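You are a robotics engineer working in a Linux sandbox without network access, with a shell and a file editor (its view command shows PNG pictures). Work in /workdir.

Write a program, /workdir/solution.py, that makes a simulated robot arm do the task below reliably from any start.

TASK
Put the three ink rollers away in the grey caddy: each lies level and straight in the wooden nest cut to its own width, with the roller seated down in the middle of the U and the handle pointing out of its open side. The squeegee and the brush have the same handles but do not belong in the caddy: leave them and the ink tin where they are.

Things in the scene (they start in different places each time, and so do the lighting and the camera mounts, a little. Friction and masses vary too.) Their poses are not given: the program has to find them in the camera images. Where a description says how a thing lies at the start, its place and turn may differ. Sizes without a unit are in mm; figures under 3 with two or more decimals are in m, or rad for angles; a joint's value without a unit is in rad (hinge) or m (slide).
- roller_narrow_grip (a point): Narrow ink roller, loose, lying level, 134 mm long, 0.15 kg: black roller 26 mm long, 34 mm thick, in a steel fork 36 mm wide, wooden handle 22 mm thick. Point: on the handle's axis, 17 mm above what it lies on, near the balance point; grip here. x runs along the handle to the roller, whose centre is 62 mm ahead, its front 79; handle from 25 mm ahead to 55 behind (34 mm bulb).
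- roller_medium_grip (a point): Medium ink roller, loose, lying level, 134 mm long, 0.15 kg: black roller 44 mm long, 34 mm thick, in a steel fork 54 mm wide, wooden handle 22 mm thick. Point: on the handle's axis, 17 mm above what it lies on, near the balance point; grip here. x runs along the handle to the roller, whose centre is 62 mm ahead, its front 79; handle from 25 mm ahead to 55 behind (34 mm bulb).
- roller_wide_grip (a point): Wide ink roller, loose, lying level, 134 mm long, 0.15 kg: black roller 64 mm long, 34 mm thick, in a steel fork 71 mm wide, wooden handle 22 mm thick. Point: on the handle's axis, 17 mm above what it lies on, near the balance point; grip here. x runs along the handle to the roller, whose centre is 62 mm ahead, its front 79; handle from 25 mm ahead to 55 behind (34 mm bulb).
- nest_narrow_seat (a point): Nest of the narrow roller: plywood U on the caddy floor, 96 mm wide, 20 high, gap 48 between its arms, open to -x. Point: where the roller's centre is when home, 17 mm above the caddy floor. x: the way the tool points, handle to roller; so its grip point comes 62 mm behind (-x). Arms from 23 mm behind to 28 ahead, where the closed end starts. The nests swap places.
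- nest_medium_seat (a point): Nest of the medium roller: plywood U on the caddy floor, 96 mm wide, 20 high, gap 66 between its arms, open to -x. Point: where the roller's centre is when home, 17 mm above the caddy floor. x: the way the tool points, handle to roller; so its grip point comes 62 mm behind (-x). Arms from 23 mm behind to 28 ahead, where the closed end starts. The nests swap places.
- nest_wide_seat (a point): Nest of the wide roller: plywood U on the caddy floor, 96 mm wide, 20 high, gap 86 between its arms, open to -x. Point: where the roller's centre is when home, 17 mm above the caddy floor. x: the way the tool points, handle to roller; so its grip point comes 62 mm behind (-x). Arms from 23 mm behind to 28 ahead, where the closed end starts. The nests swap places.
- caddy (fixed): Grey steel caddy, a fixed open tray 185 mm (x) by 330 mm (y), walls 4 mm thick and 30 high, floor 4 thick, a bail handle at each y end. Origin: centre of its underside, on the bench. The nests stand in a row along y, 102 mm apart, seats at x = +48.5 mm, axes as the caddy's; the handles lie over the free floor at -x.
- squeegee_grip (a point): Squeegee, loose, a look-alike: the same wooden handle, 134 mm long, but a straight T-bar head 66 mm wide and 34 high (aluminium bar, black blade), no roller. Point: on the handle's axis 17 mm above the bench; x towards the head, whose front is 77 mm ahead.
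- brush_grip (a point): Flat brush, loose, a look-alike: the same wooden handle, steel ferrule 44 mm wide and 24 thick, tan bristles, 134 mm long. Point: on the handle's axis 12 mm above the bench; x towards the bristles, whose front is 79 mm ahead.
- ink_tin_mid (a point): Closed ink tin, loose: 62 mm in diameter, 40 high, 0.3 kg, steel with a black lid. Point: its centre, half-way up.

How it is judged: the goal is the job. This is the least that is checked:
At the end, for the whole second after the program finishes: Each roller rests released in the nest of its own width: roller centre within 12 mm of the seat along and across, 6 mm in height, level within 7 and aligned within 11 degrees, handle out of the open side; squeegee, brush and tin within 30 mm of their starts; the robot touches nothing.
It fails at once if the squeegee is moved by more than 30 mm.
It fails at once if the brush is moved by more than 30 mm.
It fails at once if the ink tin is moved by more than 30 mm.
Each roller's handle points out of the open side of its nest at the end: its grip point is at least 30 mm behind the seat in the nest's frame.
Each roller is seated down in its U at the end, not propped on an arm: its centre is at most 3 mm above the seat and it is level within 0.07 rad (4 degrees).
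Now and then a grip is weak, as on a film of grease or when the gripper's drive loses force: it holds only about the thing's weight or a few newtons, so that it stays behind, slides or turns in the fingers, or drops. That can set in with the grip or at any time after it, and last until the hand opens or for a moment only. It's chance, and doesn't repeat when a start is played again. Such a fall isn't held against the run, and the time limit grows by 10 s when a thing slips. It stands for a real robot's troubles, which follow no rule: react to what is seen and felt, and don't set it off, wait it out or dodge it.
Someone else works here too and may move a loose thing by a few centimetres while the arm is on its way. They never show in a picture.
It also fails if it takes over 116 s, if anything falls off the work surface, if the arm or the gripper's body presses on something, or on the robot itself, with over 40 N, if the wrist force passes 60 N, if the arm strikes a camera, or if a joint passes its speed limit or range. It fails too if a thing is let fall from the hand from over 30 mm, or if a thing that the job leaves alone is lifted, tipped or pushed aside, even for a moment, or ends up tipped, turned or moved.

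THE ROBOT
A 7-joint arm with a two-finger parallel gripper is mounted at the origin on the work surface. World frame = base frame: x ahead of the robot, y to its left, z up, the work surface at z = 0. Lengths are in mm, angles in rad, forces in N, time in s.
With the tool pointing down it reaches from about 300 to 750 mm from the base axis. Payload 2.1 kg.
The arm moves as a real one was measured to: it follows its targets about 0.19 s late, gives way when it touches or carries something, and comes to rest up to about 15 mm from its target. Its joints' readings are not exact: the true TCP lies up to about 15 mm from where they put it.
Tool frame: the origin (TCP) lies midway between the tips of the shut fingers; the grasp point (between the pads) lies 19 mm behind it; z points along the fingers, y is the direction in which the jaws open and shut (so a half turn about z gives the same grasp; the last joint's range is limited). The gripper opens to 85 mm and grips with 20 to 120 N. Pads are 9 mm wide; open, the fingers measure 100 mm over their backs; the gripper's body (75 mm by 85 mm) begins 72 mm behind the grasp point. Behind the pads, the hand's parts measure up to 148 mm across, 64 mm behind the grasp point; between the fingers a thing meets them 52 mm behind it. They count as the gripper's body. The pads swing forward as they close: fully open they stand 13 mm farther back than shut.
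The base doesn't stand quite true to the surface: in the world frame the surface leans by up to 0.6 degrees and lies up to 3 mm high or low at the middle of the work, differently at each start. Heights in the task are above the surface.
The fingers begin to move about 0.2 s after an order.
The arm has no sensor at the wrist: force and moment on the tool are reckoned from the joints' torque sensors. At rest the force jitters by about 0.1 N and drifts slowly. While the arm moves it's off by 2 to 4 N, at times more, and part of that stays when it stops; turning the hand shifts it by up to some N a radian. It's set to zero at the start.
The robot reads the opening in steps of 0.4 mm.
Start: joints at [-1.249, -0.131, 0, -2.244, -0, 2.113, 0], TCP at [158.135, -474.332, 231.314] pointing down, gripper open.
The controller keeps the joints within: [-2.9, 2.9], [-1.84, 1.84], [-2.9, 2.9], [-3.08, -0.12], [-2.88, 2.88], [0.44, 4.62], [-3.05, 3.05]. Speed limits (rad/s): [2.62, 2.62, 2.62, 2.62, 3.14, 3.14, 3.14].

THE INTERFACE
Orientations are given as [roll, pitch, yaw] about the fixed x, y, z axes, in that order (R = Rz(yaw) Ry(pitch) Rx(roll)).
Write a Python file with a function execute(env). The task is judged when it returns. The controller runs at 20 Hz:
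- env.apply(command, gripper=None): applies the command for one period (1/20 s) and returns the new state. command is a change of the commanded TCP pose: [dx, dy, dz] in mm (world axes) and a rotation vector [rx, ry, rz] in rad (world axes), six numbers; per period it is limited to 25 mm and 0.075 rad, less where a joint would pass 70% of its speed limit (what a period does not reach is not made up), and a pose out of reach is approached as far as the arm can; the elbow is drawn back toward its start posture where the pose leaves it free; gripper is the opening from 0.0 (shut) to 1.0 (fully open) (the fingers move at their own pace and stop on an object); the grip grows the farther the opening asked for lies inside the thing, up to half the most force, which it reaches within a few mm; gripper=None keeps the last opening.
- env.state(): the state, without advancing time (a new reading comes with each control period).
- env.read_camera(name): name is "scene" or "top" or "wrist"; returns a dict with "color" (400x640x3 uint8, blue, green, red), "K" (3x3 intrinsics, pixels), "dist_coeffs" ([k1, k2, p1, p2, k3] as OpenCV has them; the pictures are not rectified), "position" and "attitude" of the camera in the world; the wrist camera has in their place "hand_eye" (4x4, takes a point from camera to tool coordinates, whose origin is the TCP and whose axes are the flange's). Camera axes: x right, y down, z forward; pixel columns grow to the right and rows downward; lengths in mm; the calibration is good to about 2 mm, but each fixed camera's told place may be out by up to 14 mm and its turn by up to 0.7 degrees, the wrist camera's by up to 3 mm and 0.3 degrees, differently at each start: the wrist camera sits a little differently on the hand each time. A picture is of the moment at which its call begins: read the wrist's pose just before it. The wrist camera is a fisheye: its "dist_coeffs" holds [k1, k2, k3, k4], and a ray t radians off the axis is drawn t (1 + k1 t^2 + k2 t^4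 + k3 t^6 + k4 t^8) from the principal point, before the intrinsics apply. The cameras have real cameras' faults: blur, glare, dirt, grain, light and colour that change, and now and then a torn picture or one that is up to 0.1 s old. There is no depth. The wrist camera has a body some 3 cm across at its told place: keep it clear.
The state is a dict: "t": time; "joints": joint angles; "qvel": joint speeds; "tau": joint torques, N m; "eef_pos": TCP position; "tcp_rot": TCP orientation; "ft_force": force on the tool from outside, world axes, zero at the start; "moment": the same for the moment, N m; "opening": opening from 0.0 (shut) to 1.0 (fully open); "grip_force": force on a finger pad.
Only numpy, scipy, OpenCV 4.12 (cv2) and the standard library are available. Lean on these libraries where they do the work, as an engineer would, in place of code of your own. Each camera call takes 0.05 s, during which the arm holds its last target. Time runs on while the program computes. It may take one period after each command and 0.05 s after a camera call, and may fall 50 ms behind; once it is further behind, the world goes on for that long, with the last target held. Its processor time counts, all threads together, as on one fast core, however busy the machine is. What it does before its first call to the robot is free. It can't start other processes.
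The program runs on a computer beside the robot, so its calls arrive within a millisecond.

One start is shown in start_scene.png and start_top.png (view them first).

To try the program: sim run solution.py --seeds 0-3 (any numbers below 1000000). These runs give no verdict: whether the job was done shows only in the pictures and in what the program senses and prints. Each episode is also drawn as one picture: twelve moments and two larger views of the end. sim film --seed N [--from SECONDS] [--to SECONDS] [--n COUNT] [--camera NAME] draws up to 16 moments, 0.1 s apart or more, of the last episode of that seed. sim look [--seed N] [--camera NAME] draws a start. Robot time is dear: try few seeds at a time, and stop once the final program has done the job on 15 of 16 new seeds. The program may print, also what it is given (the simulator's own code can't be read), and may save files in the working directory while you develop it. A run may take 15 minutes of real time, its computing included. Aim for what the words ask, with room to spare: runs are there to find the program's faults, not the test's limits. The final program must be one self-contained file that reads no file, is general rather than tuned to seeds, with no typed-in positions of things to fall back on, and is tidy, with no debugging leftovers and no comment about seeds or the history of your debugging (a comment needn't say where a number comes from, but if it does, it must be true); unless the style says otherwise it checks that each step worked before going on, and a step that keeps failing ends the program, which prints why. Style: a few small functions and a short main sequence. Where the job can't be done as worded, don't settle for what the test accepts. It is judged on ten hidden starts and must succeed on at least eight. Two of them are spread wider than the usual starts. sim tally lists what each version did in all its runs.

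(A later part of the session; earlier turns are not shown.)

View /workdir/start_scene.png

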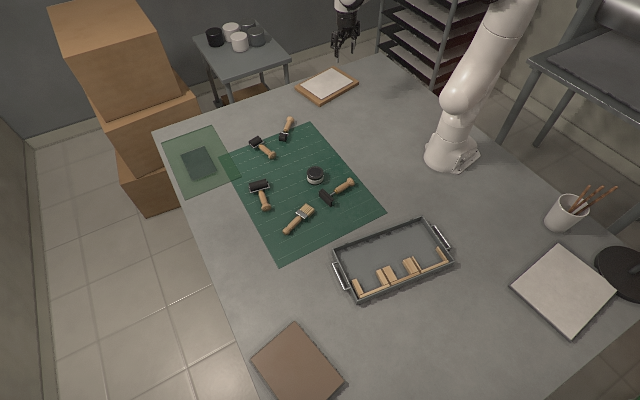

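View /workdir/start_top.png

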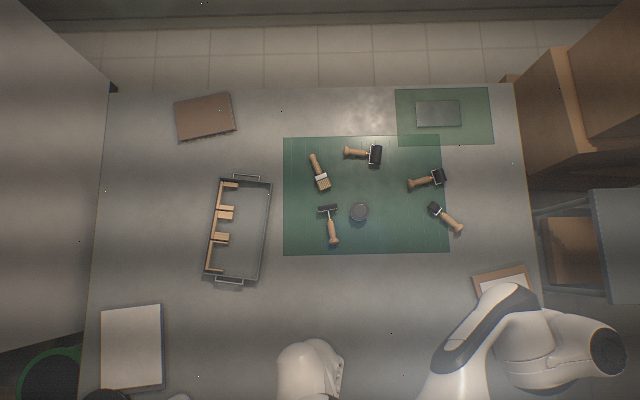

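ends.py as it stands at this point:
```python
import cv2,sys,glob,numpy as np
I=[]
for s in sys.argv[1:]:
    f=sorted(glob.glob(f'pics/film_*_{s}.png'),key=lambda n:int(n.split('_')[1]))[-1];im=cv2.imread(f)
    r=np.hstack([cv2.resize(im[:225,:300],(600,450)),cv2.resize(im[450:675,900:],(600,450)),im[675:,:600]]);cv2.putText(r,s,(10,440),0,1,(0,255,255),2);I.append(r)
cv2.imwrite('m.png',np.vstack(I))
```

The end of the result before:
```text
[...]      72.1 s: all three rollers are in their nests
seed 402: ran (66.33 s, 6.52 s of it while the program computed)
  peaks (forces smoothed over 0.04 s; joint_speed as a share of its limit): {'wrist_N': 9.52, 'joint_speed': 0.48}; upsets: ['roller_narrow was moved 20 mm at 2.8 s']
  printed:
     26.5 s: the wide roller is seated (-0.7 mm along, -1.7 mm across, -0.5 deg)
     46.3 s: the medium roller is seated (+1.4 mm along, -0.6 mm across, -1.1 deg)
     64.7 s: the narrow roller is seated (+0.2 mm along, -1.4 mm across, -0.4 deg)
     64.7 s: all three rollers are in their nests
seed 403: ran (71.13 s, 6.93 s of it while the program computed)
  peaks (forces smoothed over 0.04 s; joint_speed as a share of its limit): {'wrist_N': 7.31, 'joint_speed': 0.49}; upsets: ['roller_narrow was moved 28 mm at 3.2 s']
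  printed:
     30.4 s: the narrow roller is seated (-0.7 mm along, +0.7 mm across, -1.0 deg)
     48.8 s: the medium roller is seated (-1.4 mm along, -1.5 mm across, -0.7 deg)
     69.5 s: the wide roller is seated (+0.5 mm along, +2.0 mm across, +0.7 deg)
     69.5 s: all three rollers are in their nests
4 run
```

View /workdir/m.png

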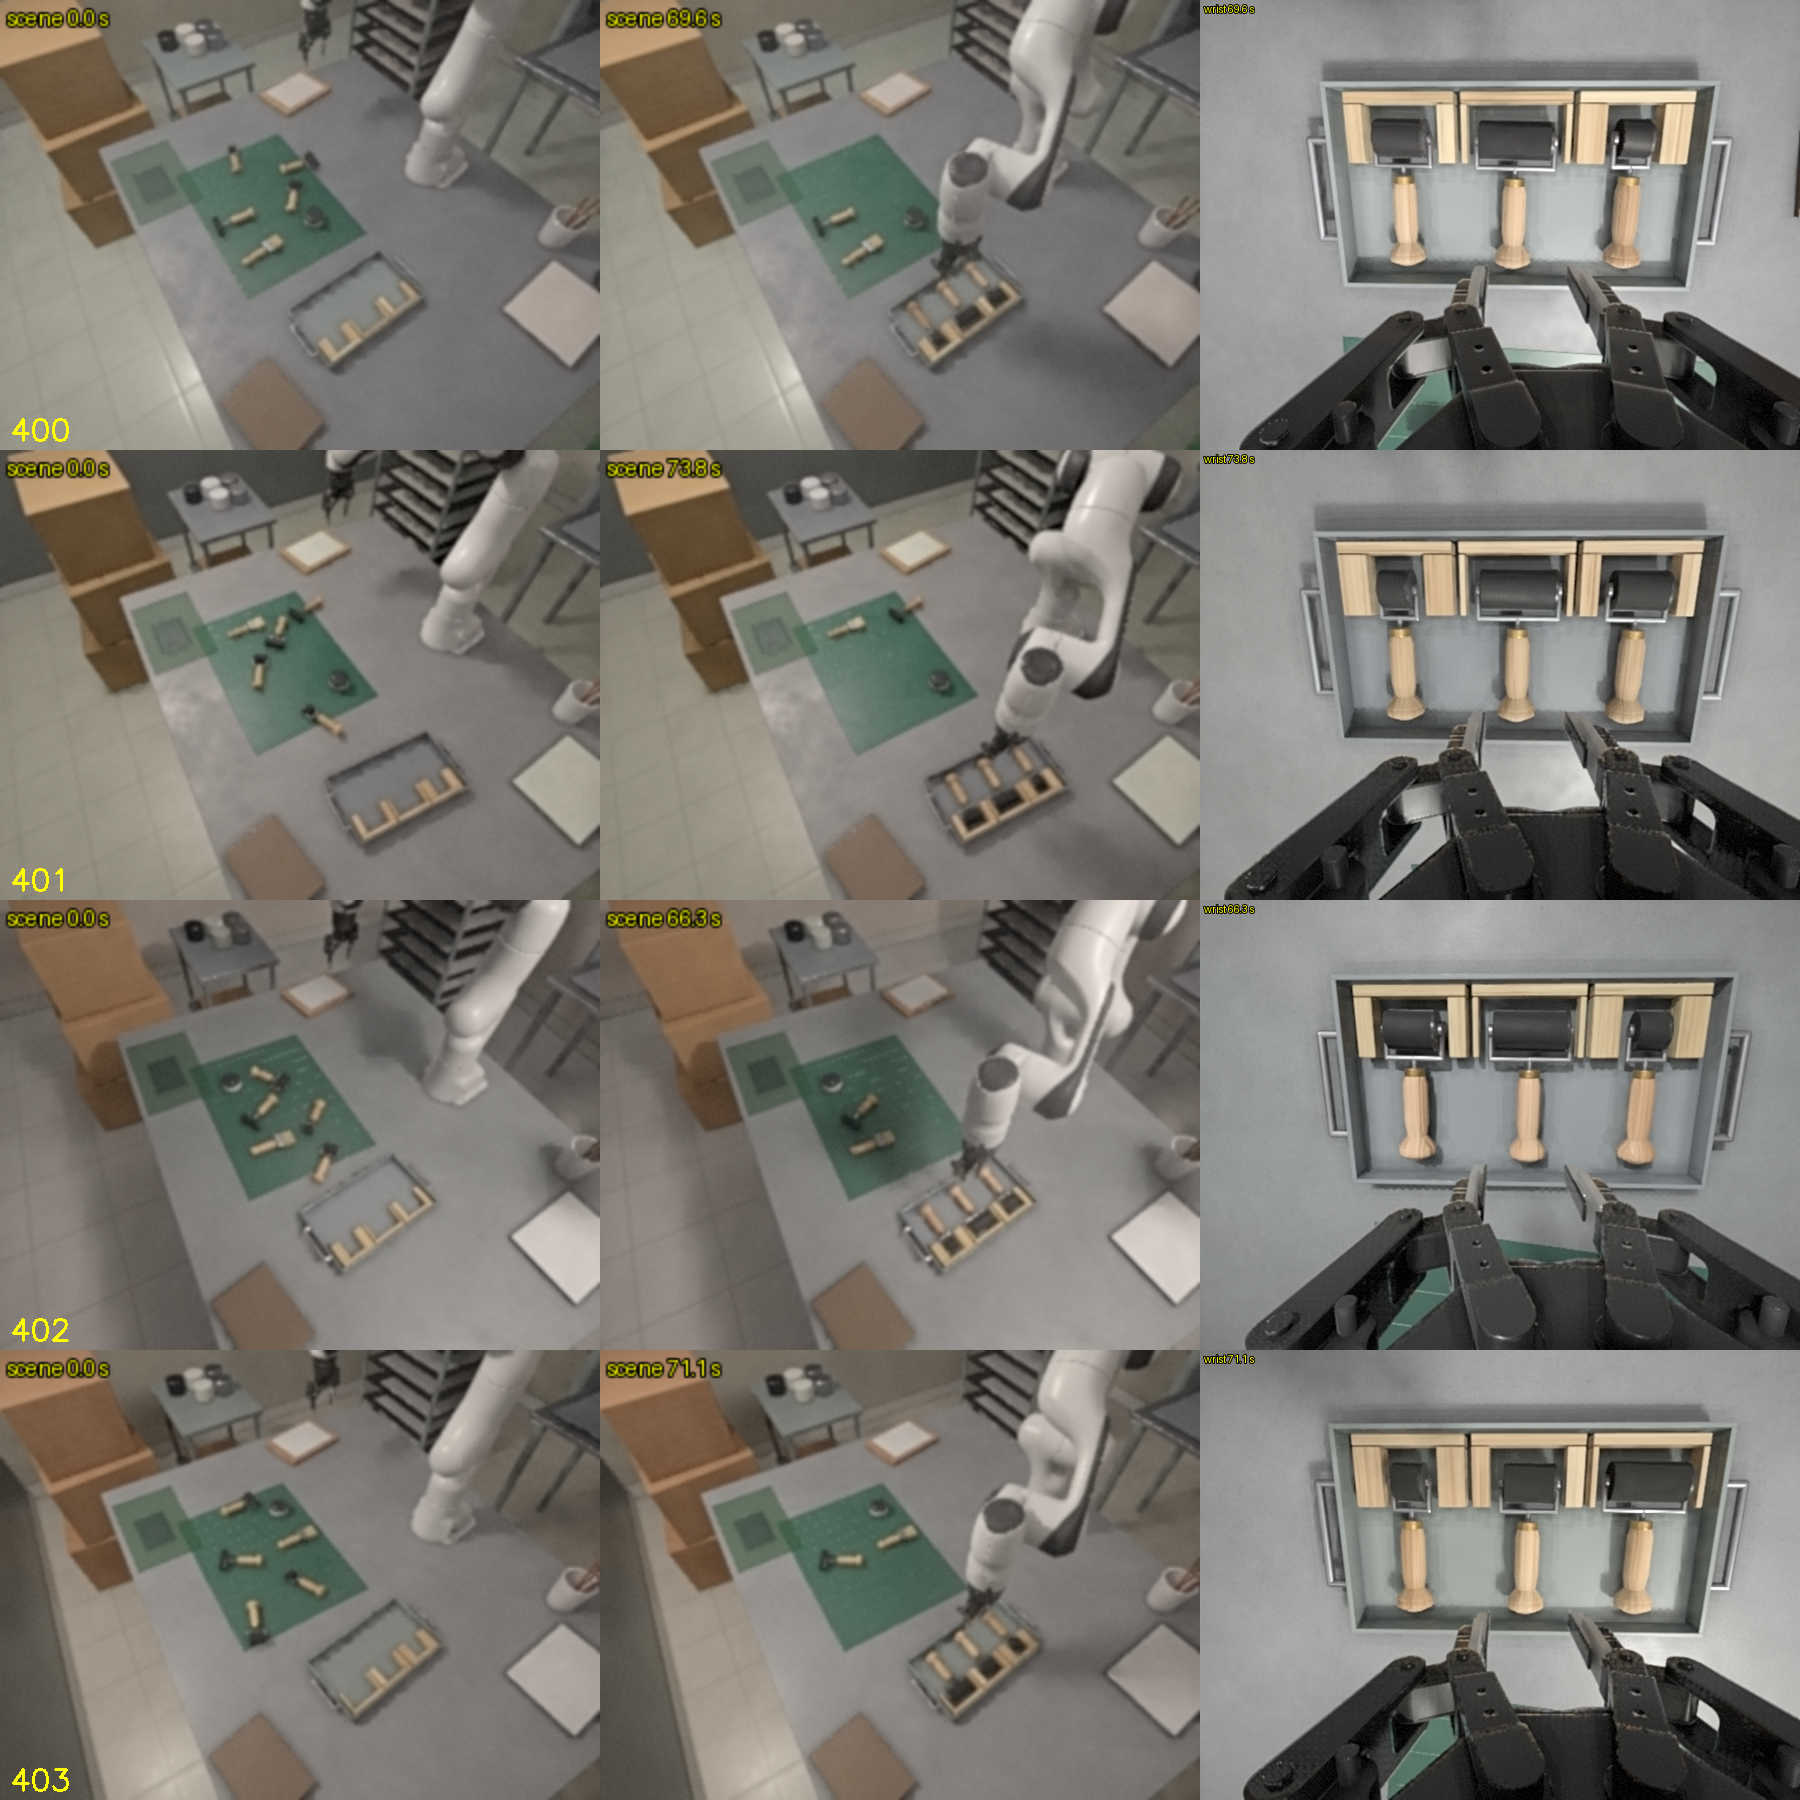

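```bash
cd /workdir && sim run solution.py --seeds 404-407 2>&1 | grep -v drawn && python3 ends.py 404 405 406 407
```

View /workdir/m.png

```text
seed 404: ran (68.56 s, 7.51 s of it while the program computed)
  peaks (forces smoothed over 0.04 s; joint_speed as a share of its limit): {'wrist_N': 7.56, 'joint_speed': 0.37}; upsets: ['roller_narrow was moved 27 mm at 10.4 s']
  printed:
     27.9 s: the narrow roller is seated (-0.3 mm along, -2.6 mm across, -0.5 deg)
     48.5 s: the medium roller is seated (-0.8 mm along, +0.2 mm across, -0.1 deg)
     66.8 s: the wide roller is seated (-0.6 mm along, +2.1 mm across, +0.6 deg)
     66.8 s: all three rollers are in their nests
seed 405: ran (77.95 s, 6.25 s of it while the program computed)
  peaks (forces smoothed over 0.04 s; joint_speed as a share of its limit): {'wrist_N': 8.08, 'joint_speed': 0.5}
  printed:
     30.2 s: the wide roller is seated (-0.5 mm along, +0.8 mm across, +0.5 deg)
     38.1 s: the grip is not firm on the handle
     55.8 s: the medium roller is seated (-0.8 mm along, +0.4 mm across, +0.4 deg)
     76.3 s: the narrow roller is seated (-0.7 mm along, -1.3 mm across, -0.2 deg)
     76.3 s: all three rollers are in their nests
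seed 406: ran (65.62 s, 6.97 s of it while the program computed)
  peaks (forces smoothed over 0.04 s; joint_speed as a share of its limit): {'wrist_N': 8.28, 'joint_speed': 0.62}
  printed:
     24.9 s: the medium roller is seated (-0.5 mm along, -3.0 mm across, -3.8 deg)
     44.8 s: the wide roller is seated (-1.2 mm along, -1.6 mm across, -0.4 deg)
     63.9 s: the narrow roller is seated (-0.7 mm along, -1.3 mm across, -3.0 deg)
     63.9 s: all three rollers are in their nests
seed 407: ran (67.13 s, 7.12 s of it while the program computed)
  peaks (forces smoothed over 0.04 s; joint_speed as a share of its limit): {'wrist_N': 7.85, 'joint_speed': 0.49}
  printed:
     26.4 s: the wide roller is seated (-0.3 mm along, -1.4 mm across, -1.3 deg)
     46.3 s: the medium roller is seated (-0.3 mm along, +0.9 mm across, -0.8 deg)
     65.3 s: the narrow roller is seated (+0.2 mm along, -1.0 mm across, +0.0 deg)
     65.3 s: all three rollers are in their nests
4 run
```

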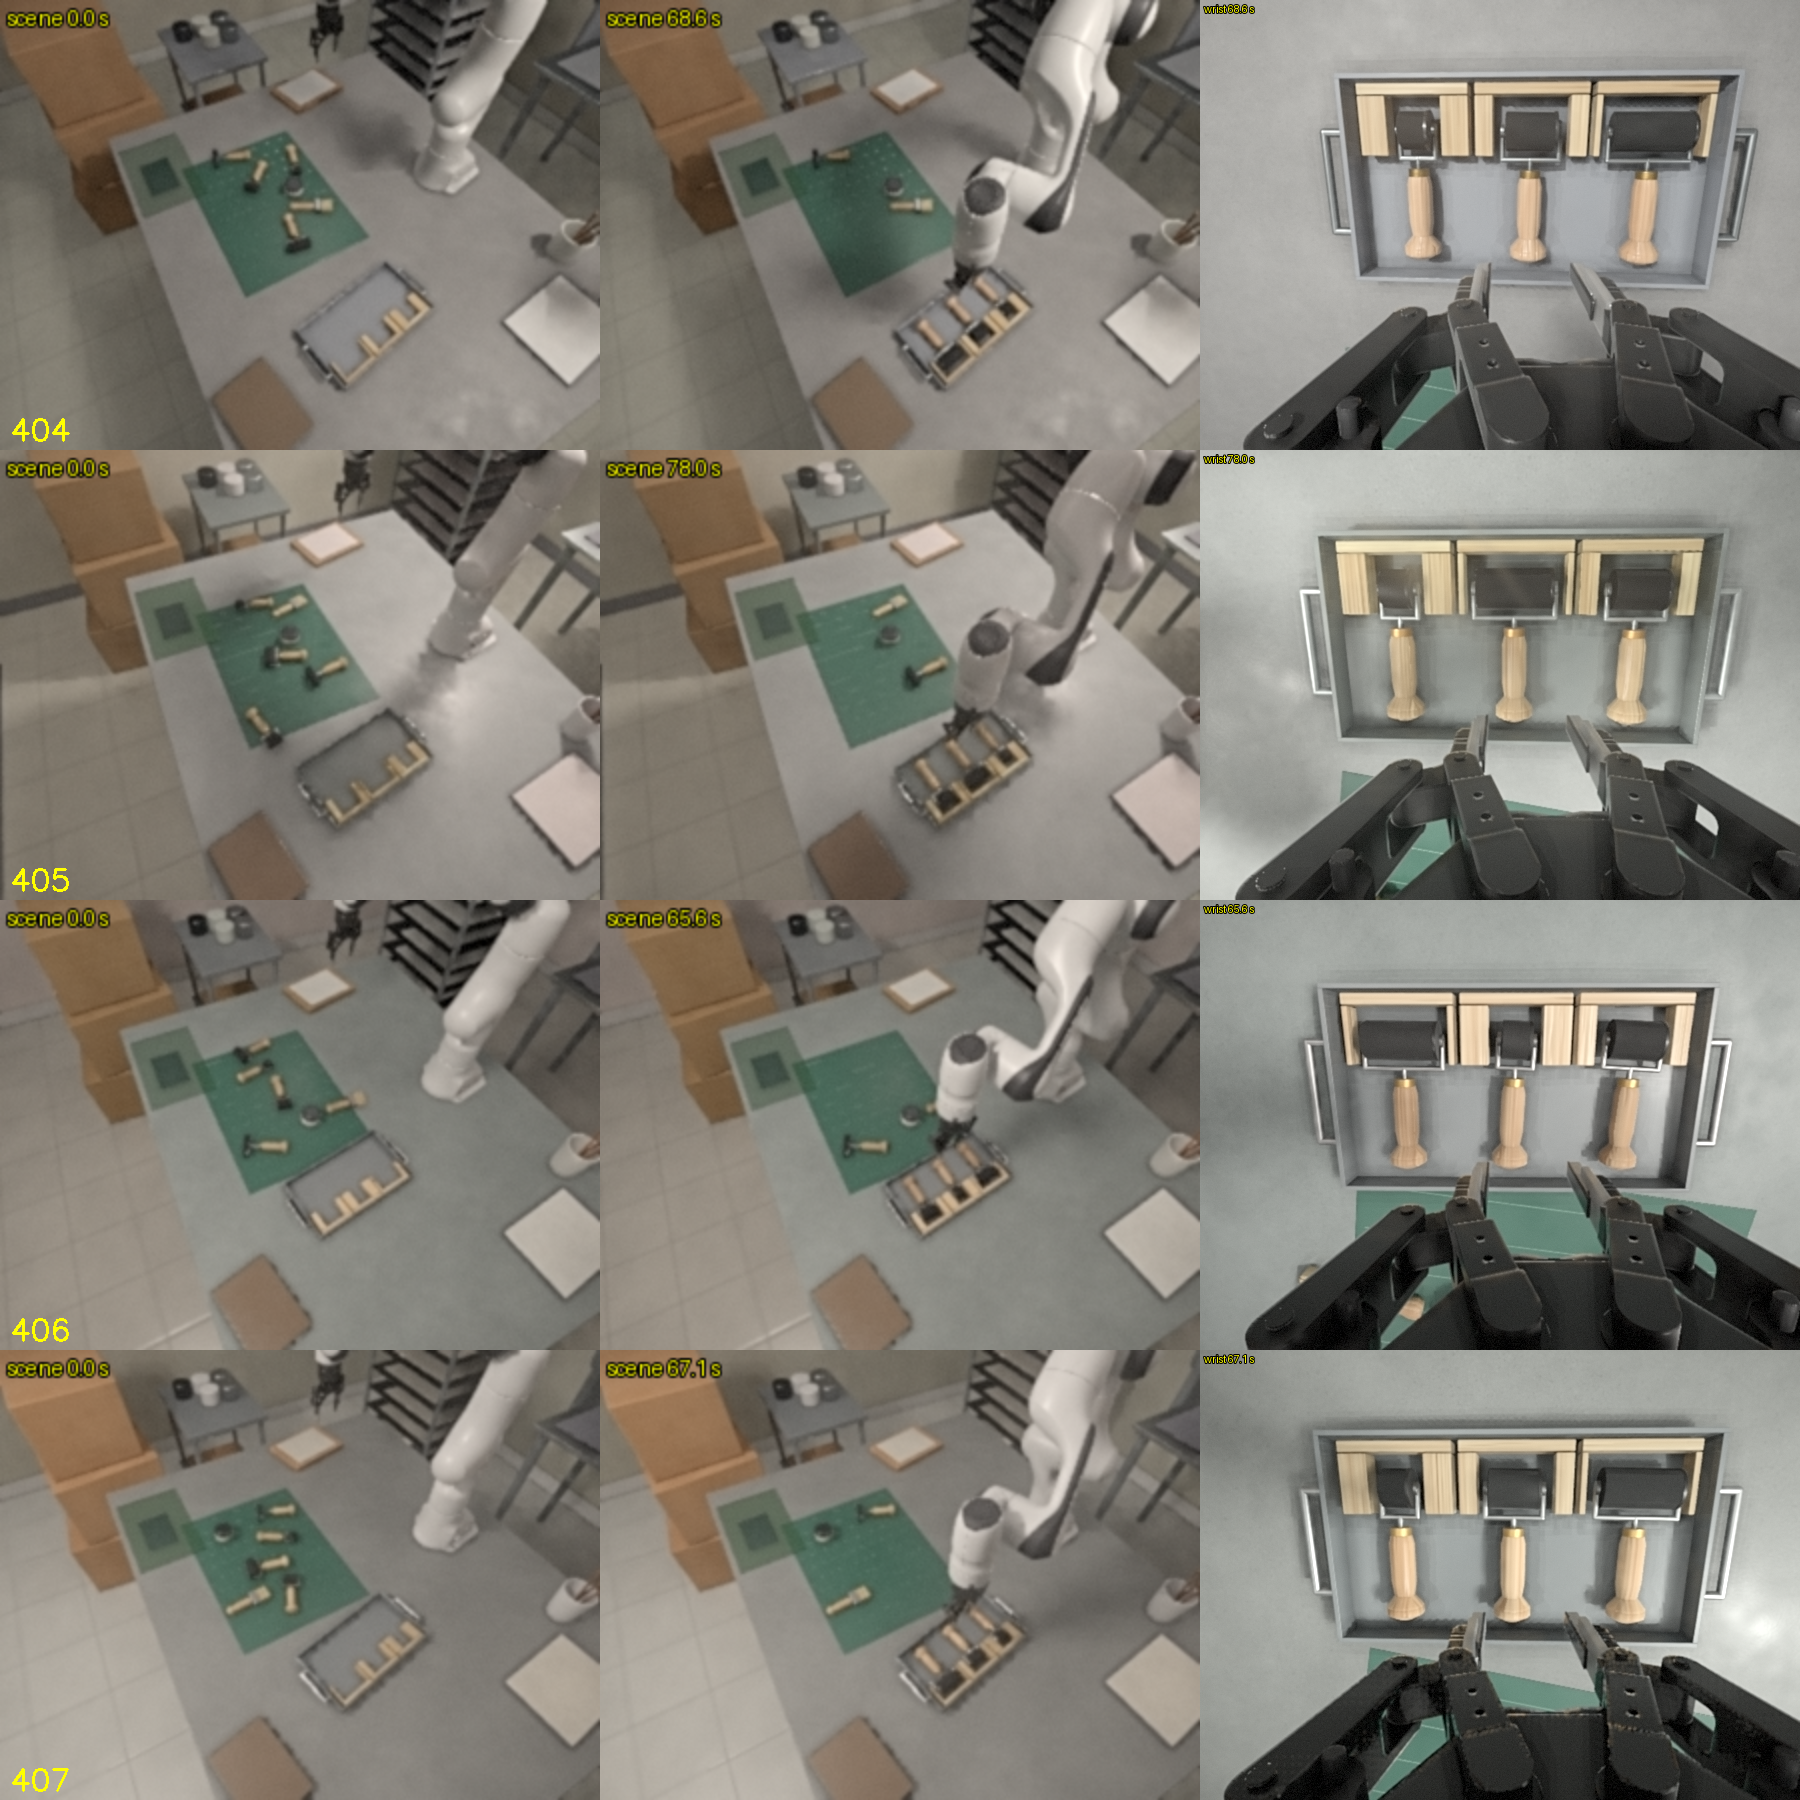

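```bash
cd /workdir && sim run solution.py --seeds 408-411 2>&1 | grep -v drawn && python3 ends.py 408 409 410 411
```

View /workdir/m.png

```text
seed 408: ran (72.08 s, 7.42 s of it while the program computed)
  peaks (forces smoothed over 0.04 s; joint_speed as a share of its limit): {'wrist_N': 8.96, 'joint_speed': 0.55}; upsets: ['roller_narrow was moved 26 mm at 8.9 s']
  printed:
     29.6 s: the wide roller is seated (+0.4 mm along, -3.0 mm across, -0.5 deg)
     49.9 s: the narrow roller is seated (+1.0 mm along, -2.2 mm across, -1.8 deg)
     70.1 s: the medium roller is seated (-0.2 mm along, -0.4 mm across, -0.5 deg)
     70.1 s: all three rollers are in their nests
seed 409: ran (72.36 s, 6.86 s of it while the program computed)
  peaks (forces smoothed over 0.04 s; joint_speed as a share of its limit): {'wrist_N': 8.42, 'joint_speed': 0.55}
  printed:
     27.0 s: the medium roller is seated (-1.3 mm along, -0.9 mm across, -0.6 deg)
     49.0 s: the narrow roller is seated (-0.1 mm along, +0.0 mm across, -1.0 deg)
     70.5 s: the wide roller is seated (+0.7 mm along, +0.3 mm across, -0.3 deg)
     70.5 s: all three rollers are in their nests
seed 410: ran (73.61 s, 5.81 s of it while the program computed)
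  peaks (forces smoothed over 0.04 s; joint_speed as a share of its limit): {'wrist_N': 7.85, 'joint_speed': 0.49}
  printed:
     27.9 s: the wide roller is seated (-0.6 mm along, -0.8 mm across, -0.1 deg)
     47.0 s: the medium roller is seated (-0.6 mm along, -0.3 mm across, -0.3 deg)
     71.9 s: the narrow roller is seated (-0.1 mm along, -0.6 mm across, +0.0 deg)
     71.9 s: all three rollers are in their nests
seed 411: ran (74.28 s, 6.83 s of it while the program computed)
  peaks (forces smoothed over 0.04 s; joint_speed as a share of its limit): {'wrist_N': 6.71, 'joint_speed': 0.58}; upsets: ['roller_narrow was moved 29 mm at 39.2 s']
  printed:
     25.4 s: the wide roller is seated (-2.0 mm along, -0.5 mm across, -1.0 deg)
     48.9 s: the medium roller is seated (-0.7 mm along, +0.4 mm across, -0.6 deg)
     72.6 s: the narrow roller is seated (-0.7 mm along, +0.6 mm across, -0.7 deg)
     72.6 s: all three rollers are in their nests
4 run
```

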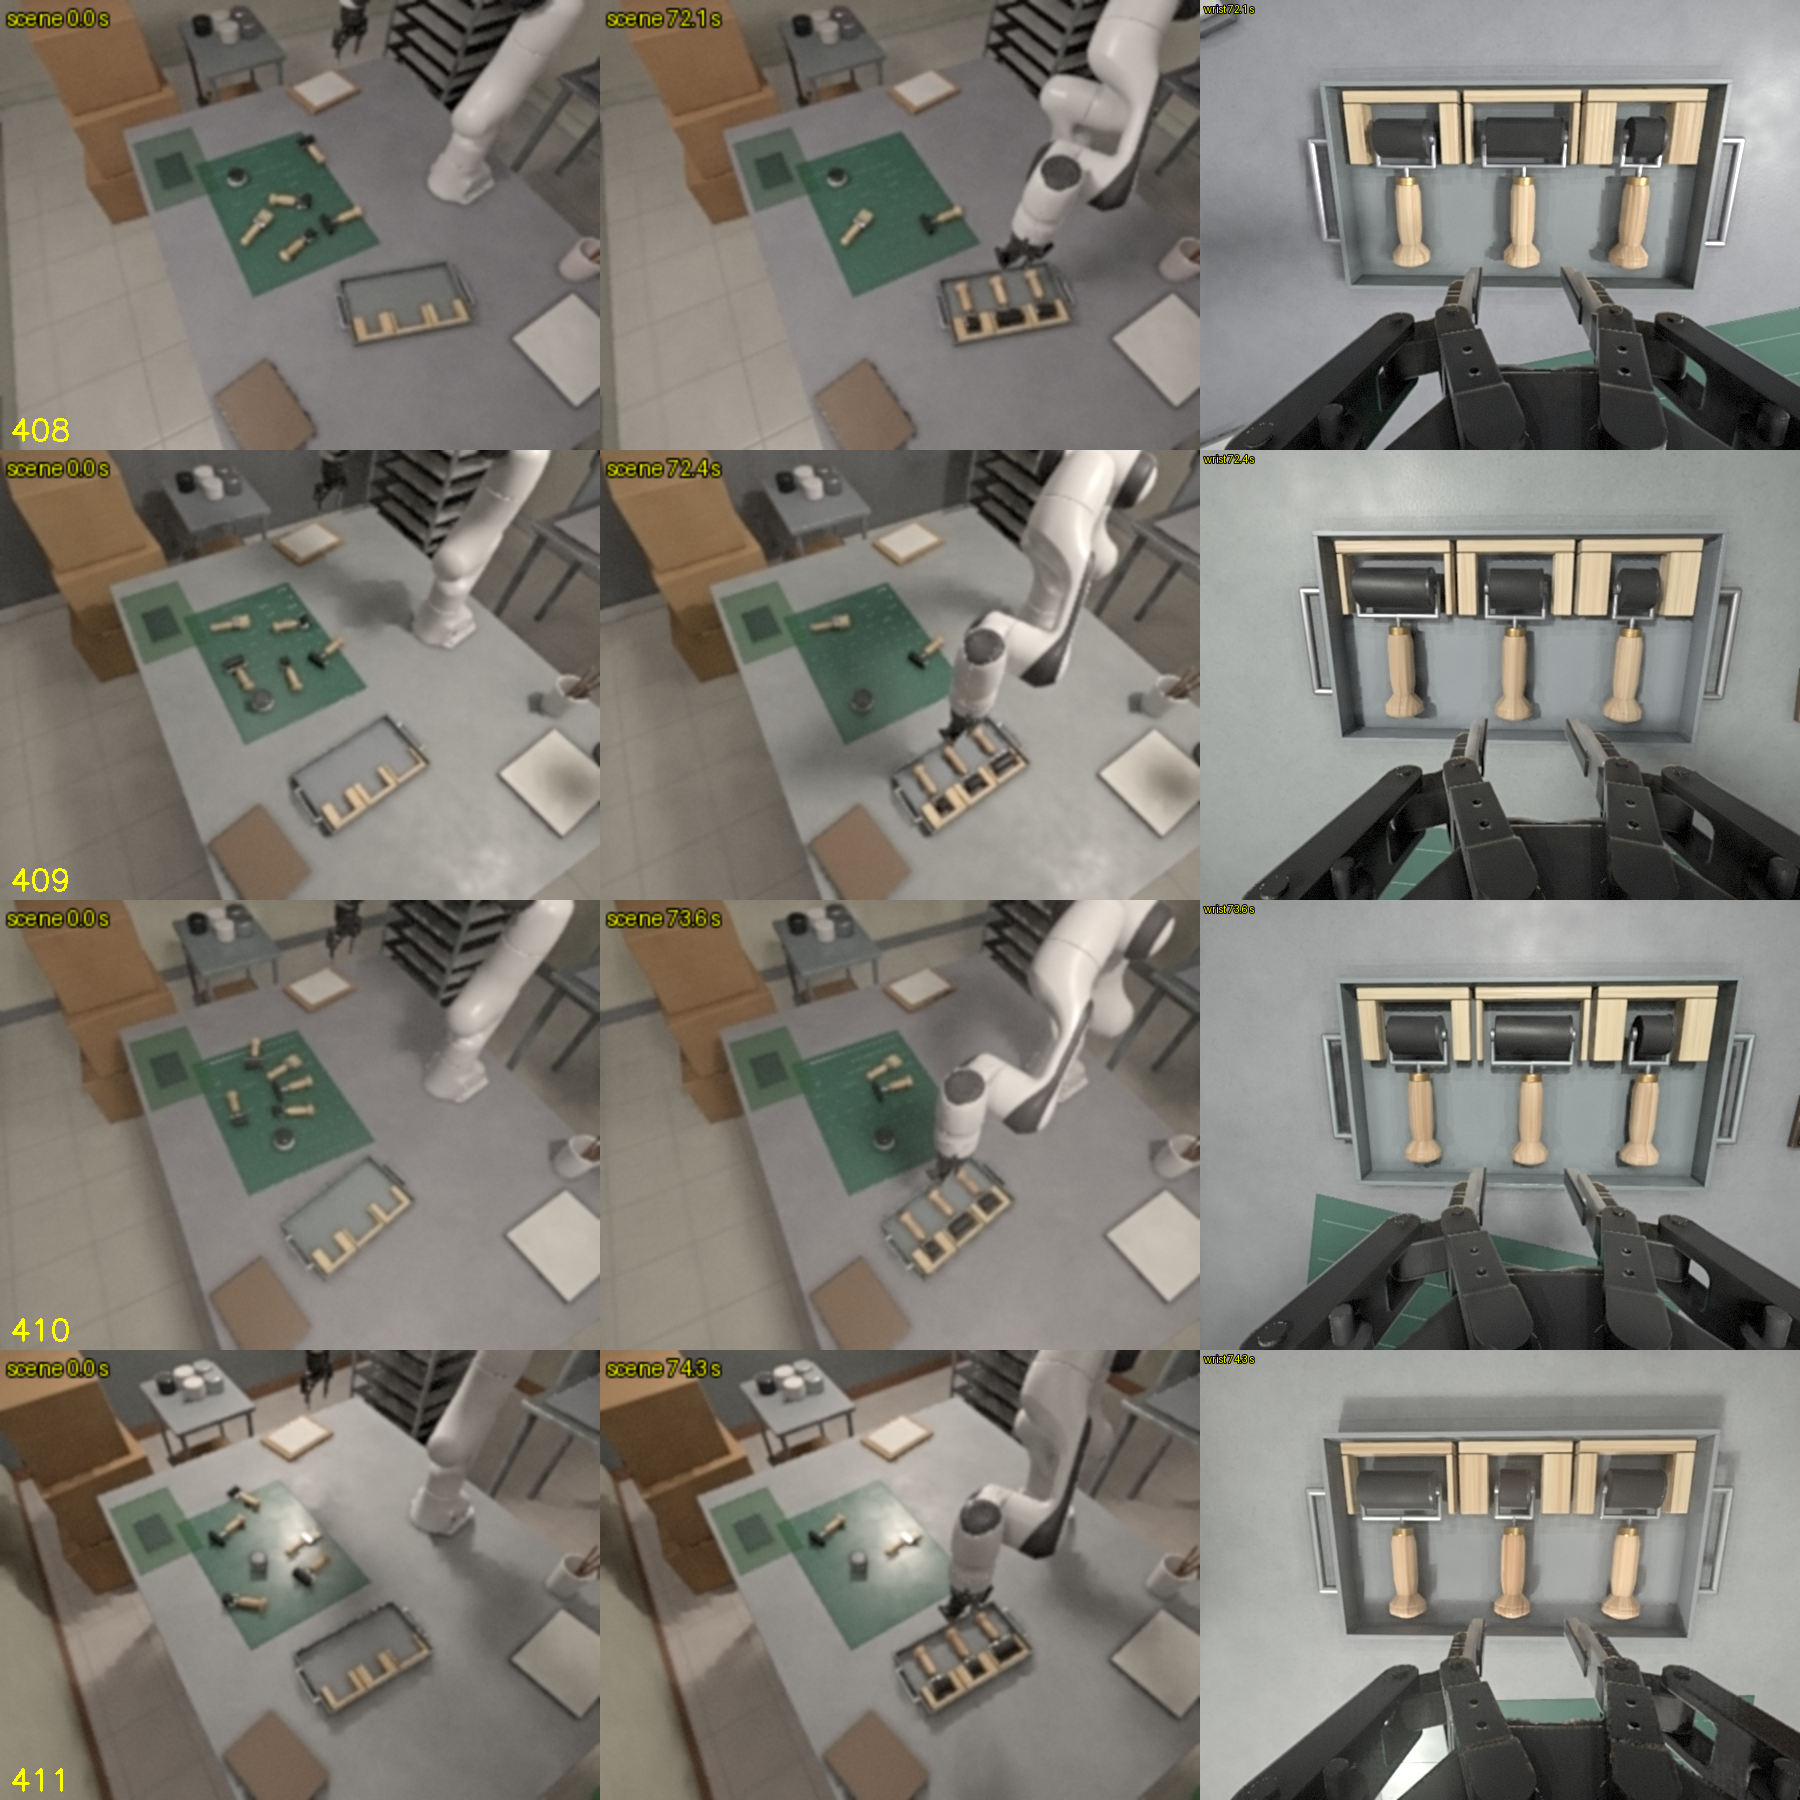

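```bash
cd /workdir && sim run solution.py --seeds 412-415 2>&1 | grep -v drawn && python3 ends.py 412 413 414 415; md5sum solution.py; sim tally | tail -30
```

View /workdir/m.png

```text
seed 412: ran (79.32 s, 6.82 s of it while the program computed)
  peaks (forces smoothed over 0.04 s; joint_speed as a share of its limit): {'wrist_N': 8.55, 'joint_speed': 0.5}
  printed:
     16.2 s: the roller slipped out of the hand
     34.7 s: the wide roller is seated (-0.4 mm along, -0.4 mm across, -1.5 deg)
     54.3 s: the narrow roller is seated (-0.7 mm along, +0.4 mm across, +0.4 deg)
     77.6 s: the medium roller is seated (+0.7 mm along, -0.1 mm across, -1.0 deg)
     77.6 s: all three rollers are in their nests
seed 413: ran (79.33 s, 6.48 s of it while the program computed)
  peaks (forces smoothed over 0.04 s; joint_speed as a share of its limit): {'wrist_N': 9.41, 'joint_speed': 0.51}; upsets: ['roller_narrow was moved 29 mm at 10.3 s']
  printed:
     30.9 s: the narrow roller is seated (-1.4 mm along, -1.8 mm across, -1.3 deg)
     39.4 s: the roller slipped out of the hand
     57.3 s: the medium roller is seated (-1.3 mm along, -1.6 mm across, -0.3 deg)
     77.6 s: the wide roller is seated (-0.0 mm along, -1.9 mm across, -0.7 deg)
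     77.6 s: all three rollers are in their nests
seed 414: ran (80.64 s, 7.69 s of it while the program computed)
  peaks (forces smoothed over 0.04 s; joint_speed as a share of its limit): {'wrist_N': 8.78, 'joint_speed': 0.57}
  printed:
     23.6 s: the narrow roller is seated (-0.0 mm along, -2.3 mm across, -1.6 deg)
     41.9 s: the wide roller is seated (-0.3 mm along, -0.1 mm across, -0.5 deg)
     51.0 s: the grip is not firm on the handle
     59.5 s: the grip is not firm on the handle
     78.9 s: the medium roller is seated (+1.7 mm along, +0.9 mm across, -1.7 deg)
     78.9 s: all three rollers are in their nests
seed 415: ran (79.22 s, 6.77 s of it while the program computed)
  peaks (forces smoothed over 0.04 s; joint_speed as a share of its limit): {'wrist_N': 9.81, 'joint_speed': 0.51}
  printed:
     30.2 s: the medium roller is seated (-2.8 mm along, +0.2 mm across, -0.8 deg)
     48.5 s: the narrow roller is seated (-1.2 mm along, -1.4 mm across, -1.6 deg)
     58.8 s: the roller slipped out of the hand
     77.5 s: the wide roller is seated (+1.8 mm along, -4.4 mm across, -0.1 deg)
     77.5 s: all three rollers are in their nests
4 run
0194f323737107ae9856a4f96322cefd  solution.py
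versions 1-5: 9 runs
version 6, solution.py: 8 runs, on seeds 100-107; peak wrist force 14 N, highest fall 0 mm, largest shift of a thing to be left alone 0 mm
version 7, dev.py: 2 runs, on seeds 104-105; peak wrist force 8 N, highest fall 0 mm, largest shift of a thing to be left alone 0 mm
version 8, solution.py: 2 runs, on seeds 104,106; peak wrist force 7 N, highest fall 0 mm, largest shift of a thing to be left alone 0 mm
version 9, solution.py: 12 runs, on seeds 200-211; peak wrist force 12 N, highest fall 2 mm, largest shift of a thing to be left alone 0 mm
version 10, dev.py: 1 runs, on seeds 210; peak wrist force 19 N, highest fall 0 mm, largest shift of a thing to be left alone 0 mm
version 11, solution.py: 3 runs, on seeds 104,106,210; peak wrist force 8 N, highest fall 2 mm, largest shift of a thing to be left alone 0 mm
version 12, solution.py: 8 runs, on seeds 300-307; peak wrist force 14 N, highest fall 0 mm, largest shift of a thing to be left alone 0 mm
version 13, dev.py: 2 runs, on seeds 302-303; peak wrist force 11 N, highest fall 0 mm, largest shift of a thing to be left alone 0 mm
version 14, dev.py: 2 runs, on seeds 304,306; peak wrist force 6 N, highest fall 0 mm, largest shift of a thing to be left alone 0 mm
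version 15, dev.py: 1 runs, on seeds 304; peak wrist force 8 N, highest fall 0 mm, largest shift of a thing to be left alone 0 mm
version 16, dev.py: 1 runs, on seeds 304; peak wrist force 8 N, highest fall 0 mm, largest shift of a thing to be left alone 0 mm
version 17, solution.py as it stands: 16 runs, on seeds 400-415; peak wrist force 10 N, highest fall 53 mm, largest shift of a thing to be left alone 0 mm
```

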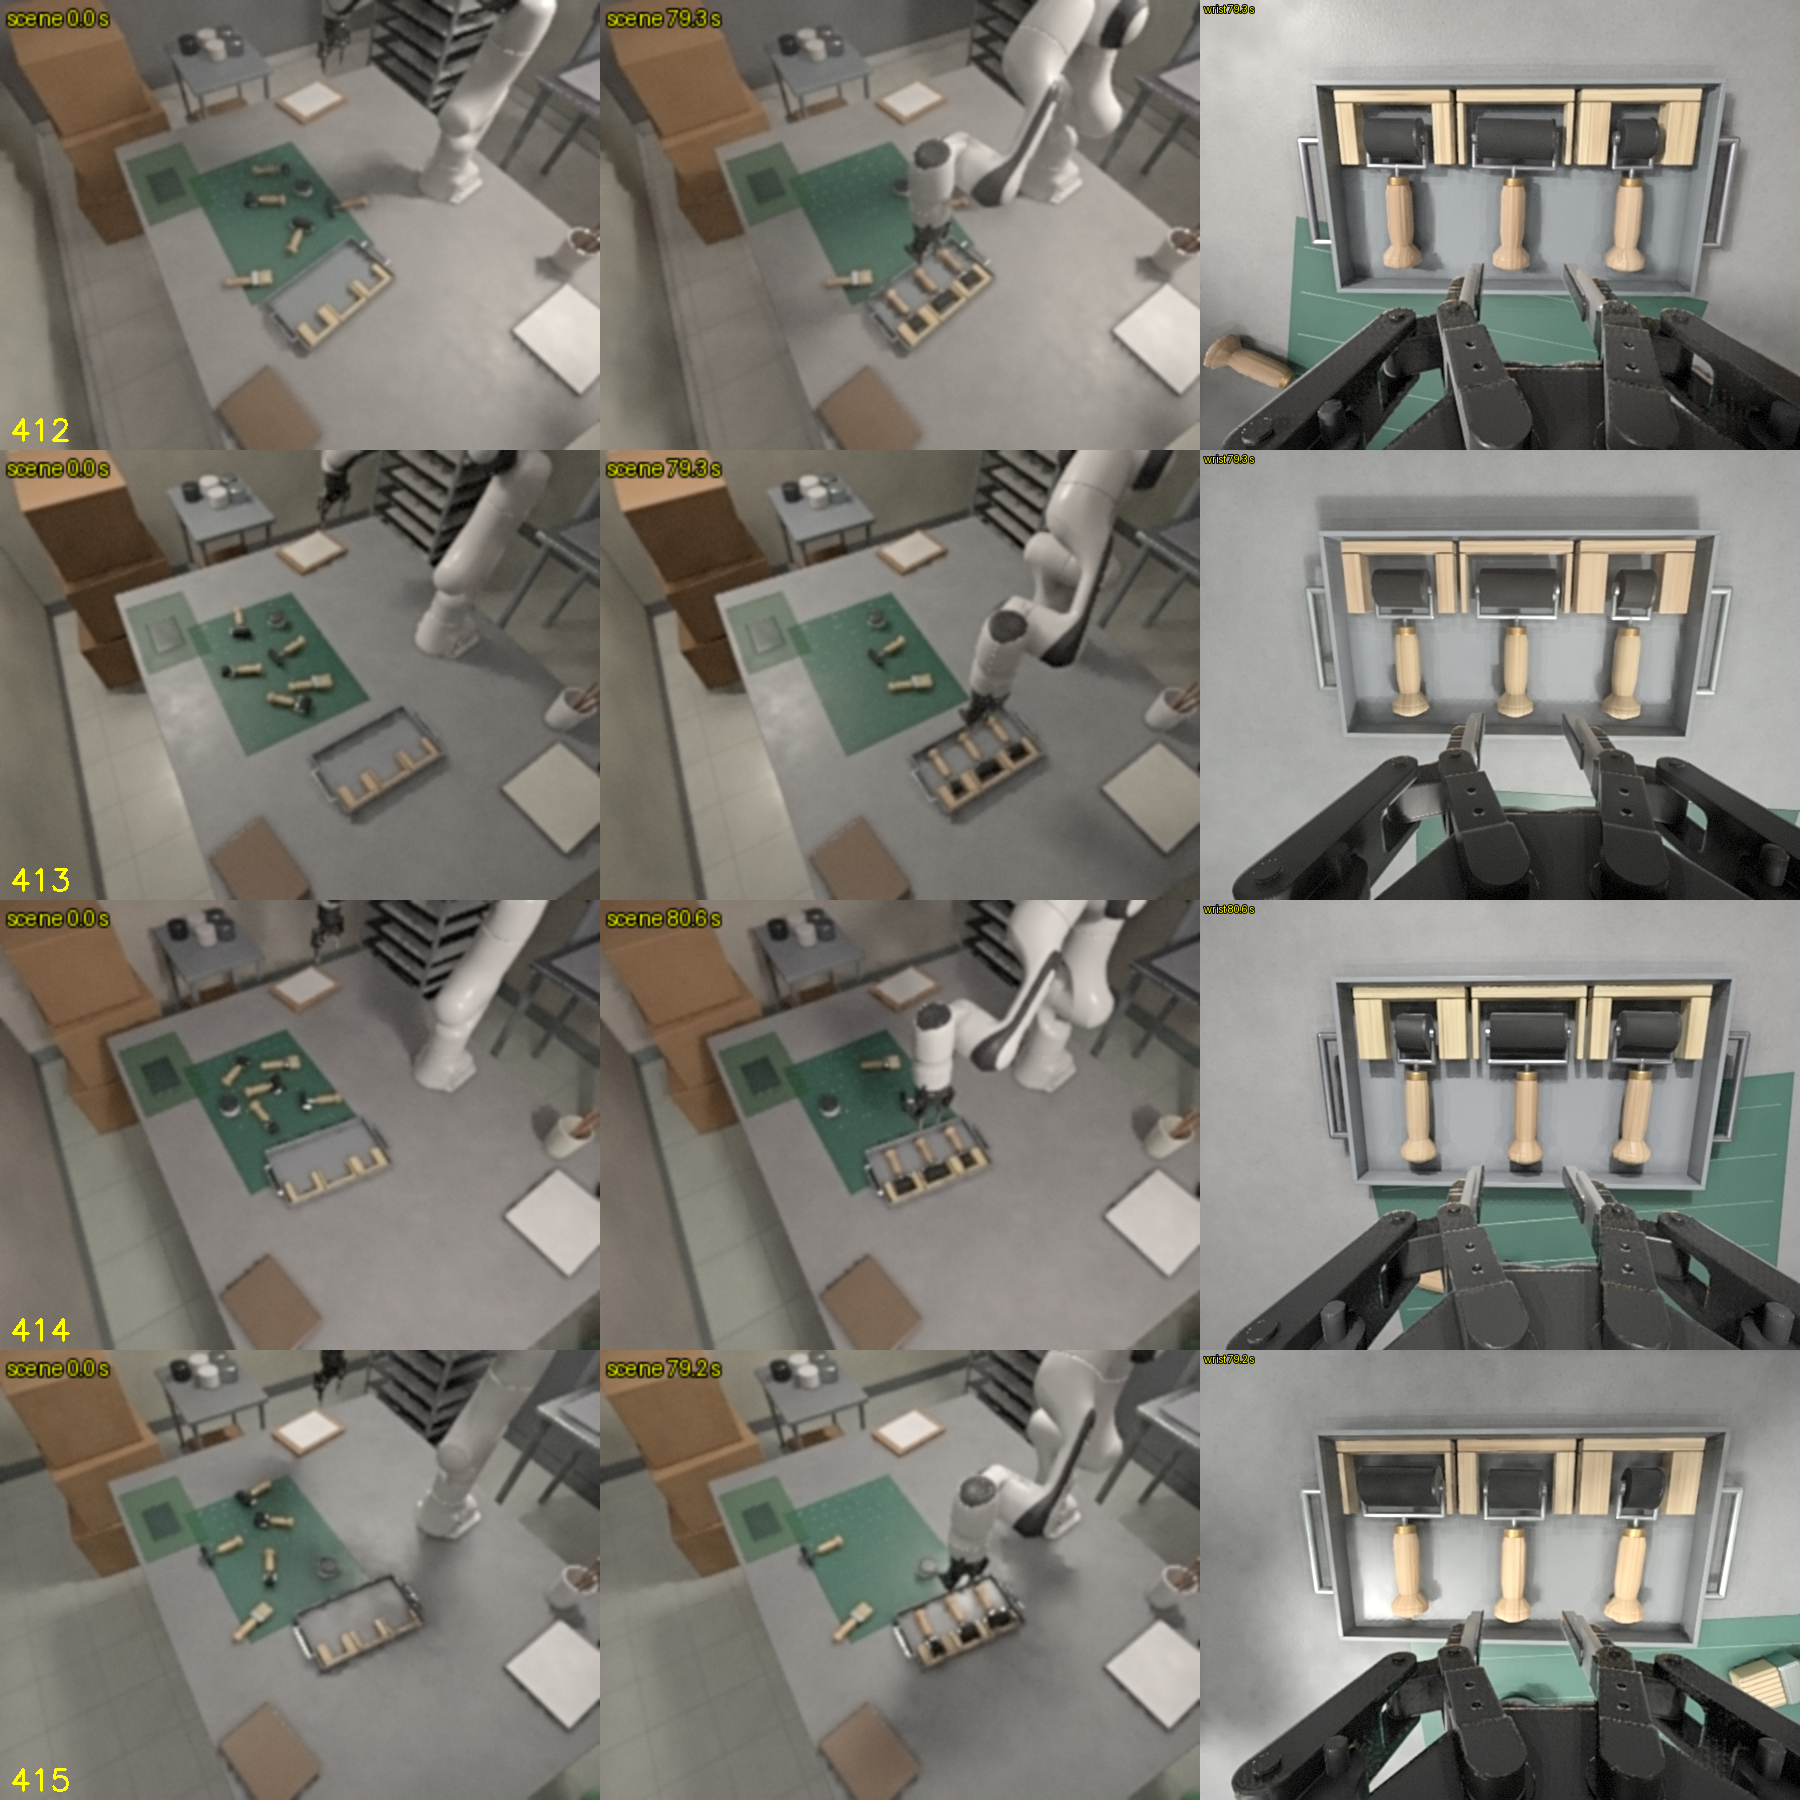

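```bash
cd /workdir && a=$(sim film --seed 412 --from 15.0 --to 17.2 --n 12 --camera wrist | awk '{print $2}'); b=$(sim film --seed 413 --from 38.2 --to 40.4 --n 12 --camera wrist| awk '{print $2}'); c=$(sim film --seed 415 --from 57.4 --to 59.6 --n 12 --camera wrist| awk '{print $2}'); python3 -c "
import cv2,numpy as np,sys
cv2.imwrite('m.png',np.vstack([cv2.imread(f) for f in sys.argv[1:]]))" $a $b $c; md5sum solution.py; grep -n -i -E "seed|debug|open\(|pickle" solution.py; python3 -m pyflakes solution.py 2>&1 | head -3; wc -l solution.py
```

View /workdir/m.png

```text
0194f323737107ae9856a4f96322cefd  solution.py
625 solution.py
```

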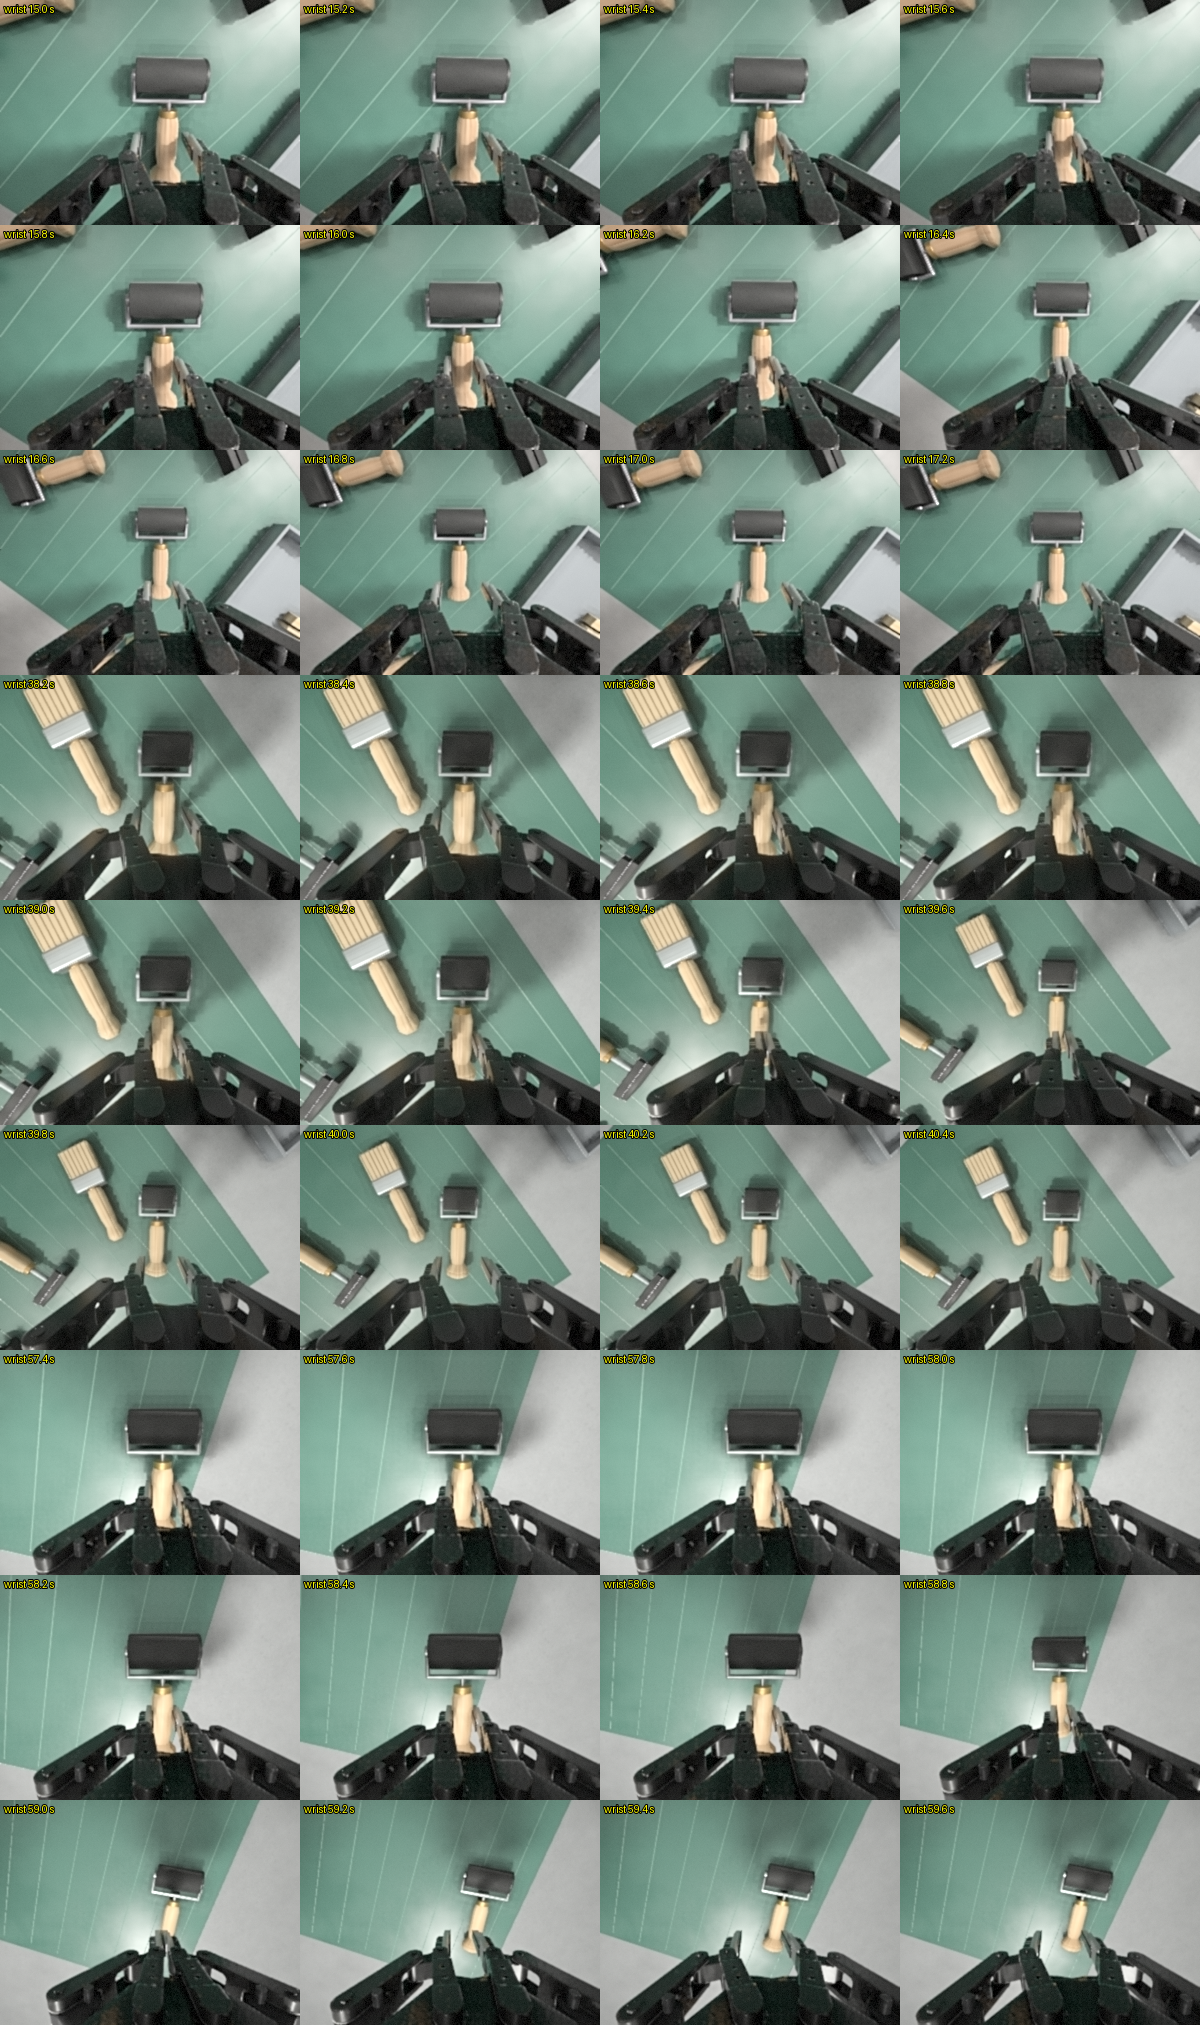

